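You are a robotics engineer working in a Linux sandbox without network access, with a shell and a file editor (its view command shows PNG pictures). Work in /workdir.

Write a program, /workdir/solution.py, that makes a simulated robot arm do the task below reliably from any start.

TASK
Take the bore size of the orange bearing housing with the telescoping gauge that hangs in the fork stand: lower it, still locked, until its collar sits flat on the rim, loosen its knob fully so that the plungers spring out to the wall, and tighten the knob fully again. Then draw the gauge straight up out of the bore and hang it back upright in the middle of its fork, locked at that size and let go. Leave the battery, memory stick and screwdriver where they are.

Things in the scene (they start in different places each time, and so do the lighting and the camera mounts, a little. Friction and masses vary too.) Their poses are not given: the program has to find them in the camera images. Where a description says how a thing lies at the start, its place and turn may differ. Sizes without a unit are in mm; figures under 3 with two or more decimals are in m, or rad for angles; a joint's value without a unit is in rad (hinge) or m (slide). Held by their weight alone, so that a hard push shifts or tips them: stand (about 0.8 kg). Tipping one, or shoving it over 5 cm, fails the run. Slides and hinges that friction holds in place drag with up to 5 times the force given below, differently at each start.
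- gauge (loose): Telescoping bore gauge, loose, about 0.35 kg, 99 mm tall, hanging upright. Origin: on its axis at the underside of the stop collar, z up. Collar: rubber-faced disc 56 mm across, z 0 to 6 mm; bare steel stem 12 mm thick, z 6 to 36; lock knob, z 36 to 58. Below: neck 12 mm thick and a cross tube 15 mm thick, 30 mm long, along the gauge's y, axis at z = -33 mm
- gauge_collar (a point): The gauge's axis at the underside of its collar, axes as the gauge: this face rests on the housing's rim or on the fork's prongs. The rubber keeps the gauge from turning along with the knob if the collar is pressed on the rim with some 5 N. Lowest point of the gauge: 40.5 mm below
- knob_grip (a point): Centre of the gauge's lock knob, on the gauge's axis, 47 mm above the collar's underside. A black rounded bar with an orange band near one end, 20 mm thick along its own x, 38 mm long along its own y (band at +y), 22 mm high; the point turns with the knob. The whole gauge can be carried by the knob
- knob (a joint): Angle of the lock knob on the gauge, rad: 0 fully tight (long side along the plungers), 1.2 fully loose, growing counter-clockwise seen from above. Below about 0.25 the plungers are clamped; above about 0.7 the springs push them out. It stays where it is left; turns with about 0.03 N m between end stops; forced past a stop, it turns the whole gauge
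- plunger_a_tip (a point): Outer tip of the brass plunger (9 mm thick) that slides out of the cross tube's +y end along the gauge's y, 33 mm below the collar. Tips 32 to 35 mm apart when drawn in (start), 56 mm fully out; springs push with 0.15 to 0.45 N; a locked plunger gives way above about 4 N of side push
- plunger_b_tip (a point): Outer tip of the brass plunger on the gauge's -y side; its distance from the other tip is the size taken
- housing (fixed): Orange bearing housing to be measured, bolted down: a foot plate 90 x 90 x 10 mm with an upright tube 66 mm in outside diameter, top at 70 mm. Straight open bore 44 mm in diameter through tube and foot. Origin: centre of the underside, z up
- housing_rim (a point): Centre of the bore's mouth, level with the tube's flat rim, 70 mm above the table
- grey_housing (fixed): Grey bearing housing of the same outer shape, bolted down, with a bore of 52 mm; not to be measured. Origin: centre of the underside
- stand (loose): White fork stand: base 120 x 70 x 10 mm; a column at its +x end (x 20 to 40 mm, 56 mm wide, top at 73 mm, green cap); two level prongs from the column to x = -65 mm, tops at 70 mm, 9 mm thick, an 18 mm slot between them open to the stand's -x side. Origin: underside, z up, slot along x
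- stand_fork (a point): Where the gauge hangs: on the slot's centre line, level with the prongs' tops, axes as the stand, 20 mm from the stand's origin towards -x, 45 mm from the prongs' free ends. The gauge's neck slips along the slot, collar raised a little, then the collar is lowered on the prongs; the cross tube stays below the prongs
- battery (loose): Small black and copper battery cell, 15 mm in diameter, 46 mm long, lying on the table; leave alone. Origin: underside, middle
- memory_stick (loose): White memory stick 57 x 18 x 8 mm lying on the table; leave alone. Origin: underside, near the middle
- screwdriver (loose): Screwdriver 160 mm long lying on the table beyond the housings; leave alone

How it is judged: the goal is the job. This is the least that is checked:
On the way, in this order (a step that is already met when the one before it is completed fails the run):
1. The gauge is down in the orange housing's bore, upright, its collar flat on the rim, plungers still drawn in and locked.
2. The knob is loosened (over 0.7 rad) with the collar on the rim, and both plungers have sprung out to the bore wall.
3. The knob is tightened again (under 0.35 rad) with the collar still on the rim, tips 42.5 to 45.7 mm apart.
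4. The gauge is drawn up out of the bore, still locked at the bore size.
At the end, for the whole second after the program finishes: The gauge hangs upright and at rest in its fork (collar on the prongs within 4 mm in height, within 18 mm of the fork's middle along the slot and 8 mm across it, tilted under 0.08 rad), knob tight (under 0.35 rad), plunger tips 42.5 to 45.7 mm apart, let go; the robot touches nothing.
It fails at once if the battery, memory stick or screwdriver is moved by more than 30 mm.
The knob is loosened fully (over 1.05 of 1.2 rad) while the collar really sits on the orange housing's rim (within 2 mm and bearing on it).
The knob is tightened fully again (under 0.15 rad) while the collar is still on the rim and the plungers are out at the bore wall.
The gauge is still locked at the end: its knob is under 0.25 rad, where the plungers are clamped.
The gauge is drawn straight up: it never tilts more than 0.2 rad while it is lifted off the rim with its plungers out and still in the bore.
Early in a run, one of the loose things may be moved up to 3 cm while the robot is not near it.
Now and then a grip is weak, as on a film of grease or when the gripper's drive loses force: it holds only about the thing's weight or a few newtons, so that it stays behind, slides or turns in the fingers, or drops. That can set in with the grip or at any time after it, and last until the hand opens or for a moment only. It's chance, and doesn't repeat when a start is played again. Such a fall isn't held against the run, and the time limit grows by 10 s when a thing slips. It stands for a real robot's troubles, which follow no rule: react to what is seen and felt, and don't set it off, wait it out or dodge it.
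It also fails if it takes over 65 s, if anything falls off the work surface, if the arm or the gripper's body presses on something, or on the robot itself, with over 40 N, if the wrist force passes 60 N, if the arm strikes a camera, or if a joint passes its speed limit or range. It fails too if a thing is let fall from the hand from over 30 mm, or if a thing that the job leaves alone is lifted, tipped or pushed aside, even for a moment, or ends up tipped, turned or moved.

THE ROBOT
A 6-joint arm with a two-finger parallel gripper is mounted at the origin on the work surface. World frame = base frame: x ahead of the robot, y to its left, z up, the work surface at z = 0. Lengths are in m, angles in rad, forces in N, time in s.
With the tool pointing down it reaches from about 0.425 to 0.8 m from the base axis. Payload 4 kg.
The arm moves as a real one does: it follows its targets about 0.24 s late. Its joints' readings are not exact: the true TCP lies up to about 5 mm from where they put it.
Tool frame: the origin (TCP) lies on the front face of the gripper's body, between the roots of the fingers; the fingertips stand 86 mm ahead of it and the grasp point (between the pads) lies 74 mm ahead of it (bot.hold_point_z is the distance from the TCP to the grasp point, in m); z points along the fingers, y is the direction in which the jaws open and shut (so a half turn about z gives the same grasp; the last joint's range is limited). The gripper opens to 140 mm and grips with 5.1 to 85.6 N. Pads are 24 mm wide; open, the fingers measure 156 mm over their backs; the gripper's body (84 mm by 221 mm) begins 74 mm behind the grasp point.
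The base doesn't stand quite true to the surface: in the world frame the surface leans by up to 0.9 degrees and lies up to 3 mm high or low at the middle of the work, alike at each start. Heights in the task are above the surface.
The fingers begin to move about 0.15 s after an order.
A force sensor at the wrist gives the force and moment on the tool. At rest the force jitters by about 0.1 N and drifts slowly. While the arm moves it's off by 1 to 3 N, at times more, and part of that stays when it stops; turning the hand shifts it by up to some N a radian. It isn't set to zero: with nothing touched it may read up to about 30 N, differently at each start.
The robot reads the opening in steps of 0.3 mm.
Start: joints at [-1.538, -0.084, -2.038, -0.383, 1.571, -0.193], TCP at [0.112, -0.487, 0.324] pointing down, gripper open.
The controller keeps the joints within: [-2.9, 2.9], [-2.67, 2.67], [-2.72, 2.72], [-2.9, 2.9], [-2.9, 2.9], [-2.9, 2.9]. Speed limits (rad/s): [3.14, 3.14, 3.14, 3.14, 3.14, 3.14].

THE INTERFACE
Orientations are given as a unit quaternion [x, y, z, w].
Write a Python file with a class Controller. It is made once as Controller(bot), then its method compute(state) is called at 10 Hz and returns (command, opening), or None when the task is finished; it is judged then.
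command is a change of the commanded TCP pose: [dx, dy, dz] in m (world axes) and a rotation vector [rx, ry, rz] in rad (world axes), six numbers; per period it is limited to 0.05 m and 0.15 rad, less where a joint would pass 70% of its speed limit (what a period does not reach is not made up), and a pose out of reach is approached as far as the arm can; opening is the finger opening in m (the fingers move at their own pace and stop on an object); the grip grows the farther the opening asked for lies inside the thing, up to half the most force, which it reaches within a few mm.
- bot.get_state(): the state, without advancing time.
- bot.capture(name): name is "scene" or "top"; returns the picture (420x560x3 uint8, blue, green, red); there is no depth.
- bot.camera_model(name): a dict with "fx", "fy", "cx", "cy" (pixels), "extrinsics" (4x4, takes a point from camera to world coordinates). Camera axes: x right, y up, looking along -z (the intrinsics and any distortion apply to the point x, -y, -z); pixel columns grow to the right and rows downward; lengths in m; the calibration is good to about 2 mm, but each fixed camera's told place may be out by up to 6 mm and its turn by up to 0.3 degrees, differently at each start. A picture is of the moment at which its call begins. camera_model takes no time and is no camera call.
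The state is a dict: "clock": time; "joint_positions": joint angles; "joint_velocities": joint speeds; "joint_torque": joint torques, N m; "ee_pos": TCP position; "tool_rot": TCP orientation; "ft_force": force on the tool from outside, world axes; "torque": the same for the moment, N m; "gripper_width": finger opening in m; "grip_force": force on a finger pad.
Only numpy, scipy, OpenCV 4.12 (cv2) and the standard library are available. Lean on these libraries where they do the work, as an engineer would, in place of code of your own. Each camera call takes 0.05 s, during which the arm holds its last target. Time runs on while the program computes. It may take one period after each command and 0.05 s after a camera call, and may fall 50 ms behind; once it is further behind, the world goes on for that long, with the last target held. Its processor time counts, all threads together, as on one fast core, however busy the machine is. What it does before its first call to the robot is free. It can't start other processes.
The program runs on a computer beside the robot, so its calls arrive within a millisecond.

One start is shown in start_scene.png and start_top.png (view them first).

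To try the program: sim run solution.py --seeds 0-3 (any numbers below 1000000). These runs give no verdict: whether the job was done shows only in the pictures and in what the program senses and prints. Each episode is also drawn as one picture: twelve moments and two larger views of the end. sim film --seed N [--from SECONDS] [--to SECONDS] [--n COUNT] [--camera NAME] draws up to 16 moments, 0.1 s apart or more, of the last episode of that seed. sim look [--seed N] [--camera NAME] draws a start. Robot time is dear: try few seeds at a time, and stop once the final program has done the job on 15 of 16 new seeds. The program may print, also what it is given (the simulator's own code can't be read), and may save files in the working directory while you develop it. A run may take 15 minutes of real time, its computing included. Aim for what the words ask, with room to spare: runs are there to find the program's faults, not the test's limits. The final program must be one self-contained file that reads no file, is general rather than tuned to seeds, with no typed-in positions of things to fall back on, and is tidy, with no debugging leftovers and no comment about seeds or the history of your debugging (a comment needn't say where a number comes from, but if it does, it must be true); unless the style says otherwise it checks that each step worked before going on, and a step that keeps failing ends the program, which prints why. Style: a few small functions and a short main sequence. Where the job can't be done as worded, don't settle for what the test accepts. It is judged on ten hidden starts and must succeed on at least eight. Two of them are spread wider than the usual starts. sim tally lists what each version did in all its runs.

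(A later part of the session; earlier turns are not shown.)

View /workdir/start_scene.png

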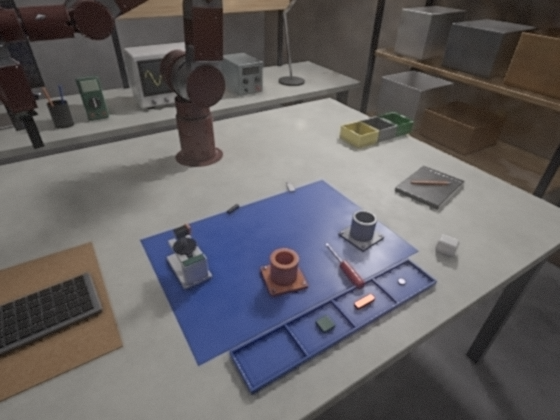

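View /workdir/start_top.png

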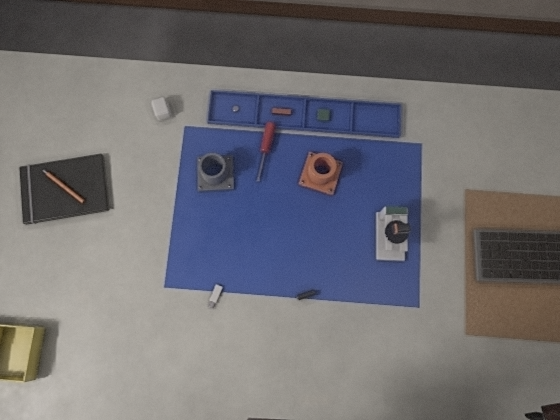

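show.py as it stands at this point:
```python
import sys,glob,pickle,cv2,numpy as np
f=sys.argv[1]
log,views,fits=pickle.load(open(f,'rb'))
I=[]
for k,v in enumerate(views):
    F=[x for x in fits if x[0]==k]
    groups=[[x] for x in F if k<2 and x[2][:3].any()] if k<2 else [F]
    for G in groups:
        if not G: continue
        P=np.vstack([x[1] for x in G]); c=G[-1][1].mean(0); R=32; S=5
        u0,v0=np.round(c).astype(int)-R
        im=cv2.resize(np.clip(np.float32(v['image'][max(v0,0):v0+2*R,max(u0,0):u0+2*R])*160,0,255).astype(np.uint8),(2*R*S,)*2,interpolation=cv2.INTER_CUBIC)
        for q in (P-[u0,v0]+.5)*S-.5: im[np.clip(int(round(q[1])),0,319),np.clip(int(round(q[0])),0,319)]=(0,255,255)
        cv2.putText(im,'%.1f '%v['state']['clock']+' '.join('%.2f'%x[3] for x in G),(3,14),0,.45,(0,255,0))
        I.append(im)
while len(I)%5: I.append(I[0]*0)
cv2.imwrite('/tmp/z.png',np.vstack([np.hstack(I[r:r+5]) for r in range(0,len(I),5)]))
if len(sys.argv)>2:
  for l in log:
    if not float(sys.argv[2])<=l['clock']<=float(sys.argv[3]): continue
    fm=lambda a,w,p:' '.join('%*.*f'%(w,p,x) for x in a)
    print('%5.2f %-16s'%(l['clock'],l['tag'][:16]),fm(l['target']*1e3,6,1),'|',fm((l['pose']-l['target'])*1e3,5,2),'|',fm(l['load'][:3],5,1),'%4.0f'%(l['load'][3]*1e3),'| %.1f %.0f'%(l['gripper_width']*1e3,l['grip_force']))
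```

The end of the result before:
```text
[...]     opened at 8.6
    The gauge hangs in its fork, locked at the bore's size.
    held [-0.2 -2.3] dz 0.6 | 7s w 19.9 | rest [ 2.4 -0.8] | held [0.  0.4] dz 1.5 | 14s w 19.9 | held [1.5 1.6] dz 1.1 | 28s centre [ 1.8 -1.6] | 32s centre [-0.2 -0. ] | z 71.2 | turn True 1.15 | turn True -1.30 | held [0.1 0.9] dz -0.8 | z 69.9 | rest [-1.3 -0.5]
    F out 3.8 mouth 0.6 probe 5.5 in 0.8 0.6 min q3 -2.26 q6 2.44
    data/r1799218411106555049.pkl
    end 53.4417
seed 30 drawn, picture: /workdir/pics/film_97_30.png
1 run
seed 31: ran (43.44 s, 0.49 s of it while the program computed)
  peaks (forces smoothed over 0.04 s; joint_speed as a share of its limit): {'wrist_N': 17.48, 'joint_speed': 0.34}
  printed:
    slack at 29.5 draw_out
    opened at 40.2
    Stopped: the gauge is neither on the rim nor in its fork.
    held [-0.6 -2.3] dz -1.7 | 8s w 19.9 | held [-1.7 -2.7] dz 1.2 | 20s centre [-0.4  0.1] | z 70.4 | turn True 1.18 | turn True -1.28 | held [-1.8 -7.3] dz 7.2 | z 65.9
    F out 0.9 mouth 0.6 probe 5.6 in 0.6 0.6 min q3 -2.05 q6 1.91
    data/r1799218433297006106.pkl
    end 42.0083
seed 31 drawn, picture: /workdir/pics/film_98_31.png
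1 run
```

```bash
cd /workdir && python3 show.py data/r1799218385945983839.pkl 23 58 | awk 'NR%2==0'
```

```text
23.16 take_size/turn_k  432.2   44.9   69.2  117.2 |  1.38  0.20  1.27 -162.52 | -11.4   1.7  23.7  -49 | 19.9 43
23.36 take_size/turn_k  432.2   44.9   69.6  277.2 |  1.43  0.19  0.87 -181.93 |  -9.8   1.8  22.2  -39 | 19.9 43
23.56 take_size/turn_k  432.2   44.9   69.9  437.2 |  1.44  0.21  0.59 -185.77 |  -2.9   2.1  15.8  -23 | 19.9 43
23.76 take_size/turn_k  432.2   44.9   69.7  597.2 |  1.34  0.22  0.78 -186.54 |   1.6   1.5  10.7  -17 | 19.9 43
23.96 take_size/turn_k  432.2   44.9   69.5  757.2 |  1.29  0.28  1.06 -186.64 |   0.6   2.1  12.1    1 | 19.9 43
24.16 take_size/turn_k  432.2   44.9   69.2  862.2 |  0.69  0.42  0.72 -132.52 |   2.5   1.3   6.1   37 | 20.6 42
24.36 take_size/turn_k  432.2   44.9   68.7  912.2 |  0.35  0.39  0.68 -74.70 |   0.0   1.7   7.1   31 | 20.9 42
24.56 take_size/turn_k  432.2   44.9   68.2  962.2 |  0.45  0.36  0.81 -61.17 |  -0.7   1.3   7.9   36 | 20.9 42
24.76 take_size/turn_k  432.2   44.9   67.7 1012.2 |  0.52  0.34  0.75 -58.31 |  -0.6   1.2   7.9   42 | 20.9 42
24.96 take_size/turn_k  432.2   44.9   67.3 1062.2 |  0.54  0.36  0.71 -57.69 |   0.5   1.5   8.0   44 | 20.9 42
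25.16 take_size/turn_k  432.2   44.9   66.8 1112.2 |  0.50  0.42  0.66 -57.50 |   1.2   1.7   7.3   55 | 20.9 42
25.36 take_size/turn_k  432.2   44.9   66.3 1162.2 |  0.39  0.50  0.58 -57.40 |   1.3   2.4   7.4   58 | 20.9 42
25.56 take_size/turn_k  432.2   44.9   65.8 1212.2 |  0.37  0.44  0.63 -57.61 |  -0.7   2.9   9.6    0 | 20.9 42
25.76 take_size/turn_k  432.2   44.9   65.8 1212.2 |  0.61  0.19  0.49 -15.78 |  -2.1   2.5  12.0  -12 | 20.9 42
25.96 take_size/turn_k  432.2   44.9   65.7 1132.2 |  0.70  0.13  0.56 76.46 |  -2.7   2.4  12.8  -14 | 20.9 42
26.16 take_size/turn_k  432.2   44.9   65.3  972.2 | -0.69  0.40 -0.53 164.65 |  -0.3   2.6   5.5  137 | 20.9 42
26.36 take_size/turn_k  432.2   44.9   64.8  812.2 | -0.63  0.52 -0.27 184.70 |  -0.1   3.5   6.4  140 | 20.9 42
26.56 release/wait      432.2   44.9   64.6  732.2 | -0.45  0.53 -0.34 109.67 |  -0.1   3.2   6.3  115 | 20.9 1
26.76 release/wait      432.2   44.9   64.6  732.2 | -1.54 -0.40 -1.46 25.22 |  -0.7   1.0   4.0   73 | 41.8 0
26.96 release/move      432.2   44.9   66.3  732.2 | -1.04 -0.11 -2.85  5.05 |  -0.6   0.8   4.1   65 | 45.8 0
27.16 release/move      432.2   44.9   78.6  732.2 | -0.57  0.03 -12.47  0.95 |  -0.4   0.1   3.5   66 | 46.1 0
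27.36 release/move      432.2   44.9   96.0  732.2 |  0.13  0.06 -18.55  0.26 |  -0.2   0.5   3.8   66 | 46.1 0
27.56 release/move      432.2   44.9  108.3  732.2 |  0.51  0.02 -15.07  0.17 |  -0.0   0.5   4.0   54 | 46.1 0
27.76 release/settle/w  432.2   44.9  110.0  732.2 |  0.73  0.03 -4.52  0.14 |  -0.5   0.8   4.2   65 | 46.1 0
27.96 release/settle/w  432.2   44.9  110.0  732.2 |  0.14  0.12 -1.19  0.06 |  -0.4   0.6   4.1   76 | 46.1 0
28.16 release/settle    432.2   44.9  110.0  732.2 |  0.09  0.15 -0.52  0.03 |  -0.5   0.6   4.1   63 | 46.1 0
28.46 pick_up/move      431.7   45.6  106.5  732.2 |  0.72 -0.40  3.21  0.27 |  -0.5   0.8   3.9   73 | 46.1 0
28.66 pick_up/move      430.8   46.7  101.0  732.2 |  1.75 -0.96  6.37  0.32 |  -0.5   1.1   4.2   69 | 46.1 0
28.86 pick_up/move      430.7   46.9   98.9  732.2 |  0.57 -0.18  3.21  0.35 |  -0.6   0.6   3.9   70 | 46.1 0
29.06 pick_up/move      430.7   46.9   90.7  732.2 |  0.72  0.18  8.24  0.40 |  -0.9   0.6   4.6   64 | 46.1 0
29.26 pick_up/move      430.7   46.9   79.3  732.2 |  0.61  0.24 12.21  0.34 |  -0.2   0.2   4.5   72 | 46.1 0
29.46 pick_up/move      430.7   46.9   71.1  732.2 |  0.34  0.26  9.70  0.28 |  -0.2   0.4   3.8   75 | 46.1 0
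29.66 pick_up/settle/w  430.7   46.9   70.0  732.2 |  0.15  0.27  2.91  0.26 |  -0.8   0.5   3.7   74 | 46.1 0
29.86 pick_up/settle/w  430.7   46.9   70.0  732.2 |  0.45  0.24  0.71  0.27 |  -0.6   0.7   4.0   56 | 46.1 0
30.06 pick_up/tare      430.7   46.9   70.0  732.2 |  0.48  0.27  0.29  0.36 |  -0.6   0.8   3.8   63 | 46.1 0
30.26 pick_up           430.7   46.9   70.0  732.2 |  0.39  0.30  0.10  0.39 |   0.1  -0.2   0.3    0 | 41.2 0
30.46 pick_up           430.7   46.9   70.0  732.2 |  0.33  0.30  0.01  0.39 |   0.1  -0.2   0.2   -7 | 29.2 0
30.66 pick_up           430.7   46.9   70.0  732.2 |  0.13  0.05 -0.11  0.39 |  -3.1  -1.0   2.0   13 | 23.2 1
30.86 pick_up           430.7   46.9   70.0  732.2 |  0.03  0.34 -0.21  0.59 |  -0.9  -0.1   0.6    7 | 20.3 41
31.06 pick_up/wait      430.7   46.9   70.0  732.2 |  0.03  0.34 -0.21  0.53 |  -1.3  -0.0   0.9    7 | 20.3 41
31.26 pick_up/move      430.7   46.9   71.7  732.2 |  0.03  0.34 -1.91  0.54 |  -1.1  -0.0   0.8   16 | 20.3 41
31.46 pick_up/move      430.7   46.9   75.5  732.2 | -1.45  0.43 -5.52  0.37 |   0.4  -0.4  -4.6   -2 | 20.3 41
31.66 pick_up/move      430.7   46.9   78.6  732.2 | -0.31  0.35 -4.18  0.43 |   0.4  -0.2  -4.3   -1 | 20.3 41
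31.86 pick_up/settle/w  430.7   46.9   79.0  732.2 |  0.15  0.33 -1.35  0.44 |   0.5  -0.3  -3.9    6 | 20.3 41
32.06 pick_up/settle/w  430.7   46.9   79.0  732.2 |  0.18  0.32 -0.37  0.43 |   0.6  -0.1  -4.3    0 | 20.3 41
32.31 pick_up/tare      430.7   46.9   79.0  732.2 |  0.23  0.31 -0.14  0.42 |   0.5  -0.1  -4.2    3 | 20.3 41
32.51 centre_in_bore/m  430.7   46.9   79.0  664.4 |  0.28  0.32 -0.06 62.09 |   0.1  -0.1  -0.0    5 | 20.3 41
32.71 centre_in_bore/m  430.7   46.9   79.0  482.3 |  0.30  0.33 -0.04 177.08 |  -0.0  -0.2   0.1    1 | 20.3 41
32.91 centre_in_bore/m  430.7   46.9   79.0  243.9 |  0.30  0.34 -0.04 255.14 |   0.3   0.4   0.2  -25 | 20.3 41
33.11 centre_in_bore/m  430.7   46.9   79.0   24.8 |  0.30  0.34 -0.03 255.89 |   0.5  -0.6   0.6  -50 | 20.3 41
33.31 centre_in_bore/m  430.7   46.9   79.0 -105.4 |  0.31  0.34 -0.03 176.07 |   0.3  -0.4   0.5  -72 | 20.3 41
33.51 centre_in_bore/w  430.7   46.9   79.0 -122.8 |  0.31  0.35 -0.03 57.55 |   0.1  -0.7   0.4  -76 | 20.3 41
33.71 centre_in_bore/t  430.7   46.9   79.0 -122.8 |  0.31  0.35 -0.03 11.93 |   0.4  -0.1  -0.2  -80 | 20.3 41
33.91 centre_in_bore/f  433.3   46.6   79.0 -122.8 | -1.88  0.64  0.29  2.53 |  -0.4  -0.2   0.2   -0 | 20.3 41
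34.11 centre_in_bore/f  435.9   46.3   79.0 -122.8 | -2.40  0.70  0.34  0.82 |  -0.2  -0.3   0.1    5 | 20.3 41
34.31 centre_in_bore/f  438.6   46.0   79.0 -122.8 | -2.74  0.78 -0.00  0.60 |  -0.5  -0.1  -0.1   -5 | 20.3 41
34.51 centre_in_bore/f  441.2   45.6   79.0 -122.8 | -2.84  0.80 -0.11  0.53 |  -1.2  -0.4   0.2   -5 | 20.3 41
34.71 centre_in_bore/f  439.2   45.9   79.0 -122.8 |  0.87  0.20 -0.88  0.42 |  -4.0  -0.2   0.4  -12 | 19.9 42
34.91 centre_in_bore/f  436.5   46.2   79.0 -122.8 |  2.97 -0.38 -0.77  0.12 |  -2.5  -1.0  -0.5  -14 | 19.9 43
35.11 centre_in_bore/f  433.8   46.5   79.0 -122.8 |  4.43 -0.17  0.71  0.13 |  -0.2  -0.8   0.4   -6 | 19.9 43
35.31 centre_in_bore/f  431.1   46.9   79.0 -122.8 |  3.90 -0.16  0.35  0.11 |  -0.1  -0.9   0.3    6 | 19.9 43
35.51 centre_in_bore/f  428.4   47.2   79.0 -122.8 |  3.68 -0.12  0.17  0.03 |  -0.1  -0.4   0.5    6 | 19.9 43
35.71 centre_in_bore/f  425.7   47.5   79.0 -122.8 |  3.58 -0.19  0.10 -0.06 |   0.1  -0.7   0.5    3 | 19.9 43
35.91 centre_in_bore/f  423.0   47.9   79.0 -122.8 |  3.85 -0.24  0.31  0.04 |   1.8  -0.6  -0.3   16 | 19.9 43
36.11 centre_in_bore/f  426.1   47.5   79.0 -122.8 | -0.64  0.66  1.43  0.32 |   5.8  -0.2  -0.4   27 | 19.9 43
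36.31 centre_in_bore/m  428.4   47.2   79.0 -122.8 | -2.19  0.88  1.13  0.45 |   2.8  -0.1   0.6    0 | 19.9 43
36.51 centre_in_bore/m  432.1   46.8   79.0 -122.8 | -4.60  0.77 -0.60  0.39 |  -0.6  -0.4   0.0   -9 | 19.9 43
36.71 seat_collar/set_  432.7   46.7   77.8 -122.8 | -1.64  0.45  0.81  0.39 |   0.1  -0.2   0.4   -5 | 19.9 43
36.91 seat_collar/set_  432.7   46.7   75.4 -122.8 | -0.41  0.31  2.12  0.40 |  -0.4  -0.6   1.0   -6 | 19.9 43
37.11 seat_collar/set_  432.7   46.7   73.0 -122.8 |  0.74  0.22  3.06  0.39 |  -0.2  -1.0   0.9   -8 | 19.9 43
37.31 seat_collar/set_  432.7   46.7   72.2 -122.8 |  0.37  0.32  1.36  0.38 |  -0.5  -0.4   0.8   -1 | 19.9 43
37.51 seat_collar/set_  432.7   46.7   71.5 -122.8 |  0.40  0.34  1.03  0.39 |  -0.2  -0.6   1.0   -3 | 19.9 43
37.71 seat_collar/set_  432.7   46.7   70.7 -122.8 |  0.36  0.36  0.93  0.44 |  -0.1  -0.6   0.7   -1 | 19.9 43
37.91 seat_collar/set_  432.7   46.7   70.0 -122.8 |  0.34  0.29  0.89  0.32 |  -0.3  -0.5   0.8    9 | 19.9 43
38.11 seat_collar/set_  432.7   46.7   69.2 -122.8 |  0.33  0.26  0.87  0.33 |  -0.3  -0.5   0.8   -3 | 19.9 43
38.31 seat_collar/set_  432.7   46.7   69.8 -122.8 |  0.78  0.21 -0.05  0.38 |  -2.9  -0.3   6.0  -11 | 19.9 43
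38.51 seat_collar/keep  432.7   46.7   69.3 -122.8 |  0.85  0.21  0.45  0.36 |  -2.5  -0.5   6.1  -11 | 19.9 43
38.71 seat_collar/keep  432.7   46.7   68.8 -122.8 |  0.83  0.21  0.95  0.35 |  -1.6  -0.4   6.4   -5 | 19.9 43
38.91 seat_collar/keep  432.7   46.7   68.4 -122.8 |  0.95  0.20  1.32  0.47 |  -7.6  -0.2  15.3  -31 | 19.9 43
39.11 take_size/turn_k  432.7   46.7   68.4   37.2 |  1.34  0.17  1.34 -134.03 |  -8.2   0.3  16.5  -85 | 19.9 43
39.31 take_size/turn_k  432.7   46.7   68.4  197.2 |  1.46  0.13  1.29 -176.19 |  -8.4   0.4  16.3  -63 | 19.9 43
39.51 take_size/turn_k  432.7   46.7   68.4  357.2 |  1.48  0.05  1.26 -184.73 |  -7.6   0.1  16.3  -53 | 19.9 43
39.71 take_size/turn_k  432.7   46.7   68.4  517.2 |  1.72  0.27  1.30 -186.63 |  -1.2  -0.2  10.6  -67 | 19.9 43
39.91 take_size/turn_k  432.7   46.7   68.1  677.2 |  1.74  0.59  1.60 -186.86 |  -2.1   1.1  11.9  -82 | 19.9 43
40.11 take_size/turn_k  432.7   46.7   67.9  837.2 |  2.00  0.47  1.84 -186.96 |  -2.3   1.1  11.4  -57 | 19.9 43
40.31 take_size/turn_k  432.7   46.7   67.6  887.2 |  2.27  0.39  2.09 -94.81 |  -2.7   0.4  12.9  -61 | 19.9 43
40.51 take_size/turn_k  432.7   46.7   67.4  937.2 |  2.53  0.30  2.27 -65.89 |  -3.2   0.4  13.9  -60 | 19.9 43
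40.71 take_size/turn_k  432.7   46.7   67.3  987.2 |  2.76  0.25  2.38 -60.08 |  -2.4   0.4  13.7  -52 | 19.9 43
40.91 take_size/turn_k  432.7   46.7   67.2 1037.2 |  2.92  0.23  2.51 -59.05 |  -2.7   0.6  14.0  -48 | 19.9 43
41.11 take_size/turn_k  432.7   46.7   67.1 1087.2 |  3.05  0.23  2.60 -58.89 |  -3.1   0.5  15.2  -70 | 19.9 43
41.31 take_size/turn_k  432.7   46.7   67.0 1137.2 |  3.18  0.23  2.68 -58.83 |  -2.7   0.6  14.8  -39 | 19.9 43
41.51 take_size/turn_k  432.7   46.7   67.0 1187.2 |  3.28  0.24  2.75 -58.83 |  -1.9   0.9  14.4  -37 | 19.9 43
41.71 take_size/turn_k  432.7   46.7   66.9 1237.2 |  3.36  0.23  2.81 -58.88 |  -3.0   0.5  15.6  -63 | 19.9 43
41.91 take_size/turn_k  432.7   46.7   66.8 1287.2 |  3.44  0.23  2.86 -58.83 |  -2.5   0.5  15.3  -24 | 19.9 43
42.11 take_size/turn_k  432.7   46.7   66.8 1287.2 |  3.49  0.23  2.86 -16.94 |  -2.7   0.7  15.4  -50 | 19.9 43
42.31 take_size/turn_k  432.7   46.7   66.8 1207.2 |  3.52  0.24  2.90 75.42 |  -2.3   0.7  15.1  -15 | 19.9 43
42.51 take_size/turn_k  432.7   46.7   66.7 1047.2 |  3.57  0.42  2.95 163.95 |  -2.1   0.9  15.1  178 | 19.9 43
42.71 take_size/turn_k  432.7   46.7   66.7  887.2 |  3.70  0.81  3.03 183.92 |  -0.7   2.4  14.5  159 | 19.9 43
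42.91 take_size/turn_k  432.7   46.7   66.6  727.2 |  3.88  1.20  3.18 187.78 |   0.5   2.3  13.6  138 | 19.9 43
43.11 take_size/turn_k  432.7   46.7   66.4  567.2 |  4.12  1.55  3.39 188.54 |   1.8   3.3  13.2  134 | 19.9 43
43.31 take_size/turn_k  432.7   46.7   66.2  407.2 |  4.40  1.80  3.64 188.75 |   3.4   4.4  12.2  124 | 19.9 43
43.51 take_size/turn_k  432.7   46.7   66.0  302.2 |  4.68  1.85  3.89 134.60 |   3.3   3.6  12.7  114 | 19.9 43
43.71 take_size/turn_k  432.7   46.7   65.8  252.2 |  4.96  1.93  4.11 76.81 |   3.9   3.9  12.6  115 | 19.9 43
43.91 take_size/turn_k  432.7   46.7   65.6  202.2 |  5.18  1.99  4.27 63.55 |   3.1   4.1  14.0  107 | 19.9 43
44.11 take_size/turn_k  432.7   46.7   65.5  152.2 |  5.37  2.03  4.36 61.08 |   2.7   3.9  15.0   98 | 19.9 43
44.31 take_size/turn_k  432.7   46.7   65.4  102.2 |  5.51  2.06  4.42 60.63 |   3.0   4.4  15.0   94 | 19.9 43
44.51 take_size/turn_k  432.7   46.7   65.4   52.2 |  5.63  2.07  4.50 60.55 |   4.1   4.3  14.9   94 | 19.9 43
44.71 take_size/turn_k  432.7   46.7   65.3    2.2 |  5.72  2.00  4.58 60.62 |   4.2   3.6  14.6  106 | 19.9 43
44.91 take_size/turn_k  432.7   46.7   65.3  -22.8 |  5.66  1.39  4.56 36.00 |   3.2   1.8  16.0  139 | 19.9 43
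45.11 take_size/turn_k  432.7   46.7   65.3  -22.8 |  5.65  1.15  4.54  9.66 |   2.8   1.6  16.5  149 | 19.9 43
45.31 take_size/turn_k  432.7   46.7   64.8  137.2 |  5.65  1.16  4.95 -132.36 |   1.9   1.8  18.1  -19 | 19.9 43
45.51 take_size/turn_k  432.7   46.7   64.6  297.2 |  5.58  1.13  5.08 -175.50 |  -7.7   2.8  28.0  -37 | 19.9 43
45.71 take_size/turn_k  432.7   46.7   64.9  457.2 |  5.27  0.98  4.61 -184.06 | -19.3   3.1  40.9  -46 | 19.9 43
45.91 take_size/turn_k  432.7   46.7   65.4  617.2 |  5.02  0.75  4.07 -185.60 | -25.0   3.6  45.3  -59 | 19.9 43
46.11 take_size/turn_k  432.7   46.7   65.9  777.2 |  4.62  0.49  3.58 -186.05 | -23.2   2.8  42.6  -39 | 19.9 43
46.31 take_size/turn_k  432.7   46.7   66.4  937.2 |  4.16  0.17  3.11 -186.28 | -19.3   1.7  38.0  -20 | 19.9 43
46.51 take_size/turn_k  432.7   46.7   66.9  987.2 |  3.78 -0.14  2.65 -94.29 | -12.9   0.6  30.4    8 | 19.9 43
46.71 take_size/turn_k  432.7   46.7   67.2 1037.2 |  3.53 -0.32  2.44 -65.56 |  -6.9  -0.8  22.5   28 | 19.9 43
46.91 take_size/turn_k  432.7   46.7   67.0 1087.2 |  3.39 -0.46  2.64 -59.96 |  -4.4  -1.1  19.0   34 | 19.9 43
47.11 take_size/turn_k  432.7   46.7   66.7 1137.2 |  3.33 -0.60  2.90 -58.96 |  -6.2  -1.4  20.7   44 | 19.9 43
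47.31 take_size/turn_k  432.7   46.7   66.6 1187.2 |  3.28 -0.74  3.08 -58.84 |  -7.5  -1.4  21.7   31 | 19.9 43
47.51 take_size/turn_k  432.7   46.7   66.5 1237.2 |  3.26 -0.90  3.15 -58.76 | -11.1  -1.3  24.8   36 | 19.9 43
47.71 take_size/turn_k  432.7   46.7   66.5 1262.2 |  3.57 -0.98  3.16 -35.01 |  -5.0  -1.8  20.0  -69 | 19.9 43
47.91 take_size/turn_k  432.7   46.7   66.5 1262.2 |  3.68 -0.91  3.17 -8.67 |  -3.4  -1.3  18.3  -49 | 19.9 43
48.11 take_size/turn_k  432.7   46.7   66.1 1102.2 |  3.74 -0.86  3.53 133.58 |  -3.7  -0.9  18.7  151 | 19.9 43
48.31 take_size/turn_k  432.7   46.7   65.8  942.2 |  3.95 -0.53  3.78 177.13 |  -7.0   0.0  22.0  132 | 19.9 43
48.51 take_size/turn_k  432.7   46.7   65.8  782.2 |  4.21 -0.12  3.83 186.07 |  -8.6   1.2  24.7  121 | 19.9 43
48.71 take_size/turn_k  432.7   46.7   65.8  622.2 |  4.46  0.30  3.85 187.76 |  -4.2   2.2  21.8  118 | 19.9 43
48.91 take_size/turn_k  432.7   46.7   65.6  462.2 |  4.70  0.64  4.09 188.10 |  -1.8   2.6  19.0  116 | 19.9 43
49.11 take_size/turn_k  432.7   46.7   65.3  302.2 |  5.03  0.91  4.46 188.25 |   1.5   2.6  18.1  108 | 19.9 43
49.31 take_size/turn_k  432.7   46.7   64.9  252.2 |  5.42  1.10  4.82 96.07 |   0.9   3.4  19.2   92 | 19.9 43
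49.51 take_size/turn_k  432.7   46.7   64.7  202.2 |  5.73  1.19  5.05 67.18 |  -0.1   3.6  21.3   96 | 19.9 43
49.71 take_size/turn_k  432.7   46.7   64.5  152.2 |  5.96  1.24  5.15 61.39 |  -1.8   4.3  23.2   88 | 19.9 43
49.91 take_size/turn_k  432.7   46.7   64.5  102.2 |  6.12  1.27  5.18 60.33 |  -1.9   4.2  23.7   82 | 19.9 43
50.11 take_size/turn_k  432.7   46.7   64.5   52.2 |  6.24  1.29  5.23 60.13 |  -0.9   3.8  23.1   83 | 19.9 43
50.31 take_size/turn_k  432.7   46.7   64.4    2.2 |  6.34  1.30  5.32 60.08 |   0.2   3.7  21.9   81 | 19.9 43
50.51 take_size/turn_k  432.7   46.7   64.3  -22.8 |  6.44  0.94  5.40 35.96 |   0.6   2.0  22.0  193 | 19.9 43
50.71 take_size/turn_k  432.7   46.7   64.3  -22.8 |  6.50  0.74  5.40  9.64 |   0.8   1.3  21.6  201 | 19.9 43
50.91 draw_out          432.7   46.7   65.1  -22.8 |  6.50  0.69  4.60  3.59 |   1.0   1.5  21.6  207 | 19.9 43
51.11 draw_out          432.7   46.7   65.9  -22.8 |  6.29  0.67  3.89  2.13 |   4.4   1.1  17.8  169 | 19.9 43
51.31 draw_out          432.7   46.7   66.7  -22.8 |  5.68  0.65  3.22  1.10 |   6.8   0.7  13.1   41 | 19.9 43
51.51 draw_out          432.7   46.7   67.5  -22.8 |  4.71  0.52  2.40  0.87 |   5.5   0.6  12.1   23 | 19.9 43
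51.71 draw_out          432.7   46.7   68.3  -22.8 |  3.74  0.38  1.58  0.78 |   4.8  -0.1  10.0   18 | 19.9 43
51.91 draw_out          432.7   46.7   69.1  -22.8 |  2.68  0.27  0.74  0.50 |   4.4  -0.0   8.9   18 | 19.9 43
52.11 draw_out          432.7   46.7   69.9  -22.8 |  1.48  0.11 -0.13  0.08 |   4.3  -0.6   8.7   15 | 19.9 43
52.31 draw_out          432.7   46.7   70.7  -22.8 |  0.40  0.01 -0.96 -0.13 |   3.6  -0.7   7.3   11 | 19.9 43
52.51 draw_out          432.7   46.7   71.6  -22.8 | -0.62  0.05 -1.83 -0.11 |   2.4  -0.8   5.5   15 | 19.9 43
52.71 draw_out          432.7   46.7   72.8  -22.8 | -1.70  0.35 -3.00  0.19 |   1.1  -0.8   2.8   -3 | 19.9 43
52.91 draw_out          432.7   46.7   74.5  -22.8 | -1.84  0.47 -3.64  0.49 |  -0.5  -0.5   0.2    2 | 19.9 43
53.11 draw_out          432.7   46.7   76.8  -22.8 | -0.40  0.29 -3.11  0.47 |  -0.2  -0.4   0.5    4 | 19.9 43
53.31 draw_out          432.7   46.7   80.1  -22.8 |  0.01  0.31 -3.73  0.48 |  -0.5  -0.4   0.1   11 | 19.9 43
53.51 draw_out          432.7   46.7   84.1  -22.8 |  0.15  0.32 -4.50  0.47 |  -0.2  -0.6   0.5   10 | 19.9 43
53.71 draw_out          432.7   46.7   88.1  -22.8 |  0.24  0.33 -4.63  0.48 |  -0.2  -0.4   0.3    1 | 19.9 43
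53.91 draw_out          432.7   46.7   92.1  -22.8 |  0.25  0.33 -4.67  0.48 |  -0.2  -0.7   0.3   11 | 19.9 43
54.11 draw_out          432.7   46.7   96.1  -22.8 |  0.25  0.33 -4.69  0.48 |  -0.3  -0.4   0.3   15 | 19.9 43
54.31 draw_out          432.7   46.7  100.1  -22.8 |  0.25  0.33 -4.70  0.48 |   0.2  -0.6   0.5   13 | 19.9 43
54.51 draw_out          432.7   46.7  104.1  -22.8 |  0.24  0.33 -4.70  0.48 |   0.1  -0.3   0.3   11 | 19.9 43
54.71 draw_out          432.7   46.7  108.1  -22.8 |  0.25  0.34 -4.70  0.48 |  -0.2  -0.4  -0.1    6 | 19.9 43
54.91 draw_out          432.7   46.7  112.1  -22.8 |  0.25  0.33 -4.70  0.48 |  -0.5  -0.2   0.5    2 | 19.9 43
55.11 enter_fork/carry  432.7   46.7  120.0  -22.8 |  0.20  0.34 -8.59  0.46 |  -0.3  -0.7   0.1    3 | 19.9 43
55.31 enter_fork/carry  432.7   46.7  132.8  -22.8 |  0.04  0.34 -13.63  0.45 |  -0.3  -0.3  -0.2    2 | 19.9 43
55.51 enter_fork/carry  433.4   44.5  135.0  -23.6 |  0.21  2.47 -4.51  1.31 |   0.1  -0.4   1.1    5 | 19.9 43
55.71 enter_fork/carry  438.2   26.9  135.0  -30.0 | -4.25 16.86 -1.08  6.49 |  -0.3   0.3   0.1    1 | 19.9 43
55.91 enter_fork/carry  445.4   -8.2  135.0  -42.2 | -6.89 35.89  0.14 13.15 |   0.2   0.1  -0.3    5 | 19.9 43
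56.11 enter_fork/carry  450.6  -59.0  135.0  -59.1 | -5.87 54.45 -0.44 18.41 |  -0.8   0.9  -0.4    1 | 19.9 43
56.31 enter_fork/carry  449.1 -120.0  135.0  -78.8 |  1.02 67.86 -0.40 22.06 |  -0.1  -0.2   0.4    5 | 19.9 43
56.51 enter_fork/carry  439.4 -182.6  135.0  -99.7 | 10.34 72.05 -0.48 23.38 |   0.5  -0.4   0.2    4 | 19.9 43
56.71 enter_fork/carry  424.0 -238.2  135.0 -119.4 | 17.52 66.25 -0.62 22.22 |   0.6  -0.4   0.3   -1 | 19.9 43
56.91 enter_fork/carry  407.5 -281.2  135.0 -136.3 | 19.55 53.43 -0.81 18.84 |   0.3  -0.9  -0.1    2 | 19.9 43
57.11 enter_fork/carry  394.4 -309.9  135.0 -148.5 | 16.51 37.33 -0.87 13.63 |  -0.9  -1.0   0.1   -1 | 19.9 43
57.31 enter_fork/carry  387.3 -324.1  135.0 -154.9 | 10.07 20.50 -0.76  7.20 |   0.1  -1.1  -0.2   -2 | 19.9 43
57.51 enter_fork/carry  386.4 -325.8  135.0 -155.7 |  3.26  6.27 -0.35  2.13 |  -0.6  -1.4   0.0   -2 | 19.9 43
57.71 enter_fork/carry  386.4 -325.8  135.0 -155.7 |  1.05  1.75 -0.14  1.27 |  -0.2  -0.9   0.1   -0 | 19.9 43
57.91 enter_fork/carry  386.4 -325.8  135.0 -155.7 |  0.63  0.80 -0.04  1.08 |  -0.2  -0.7   0.1    3 | 19.9 43
```

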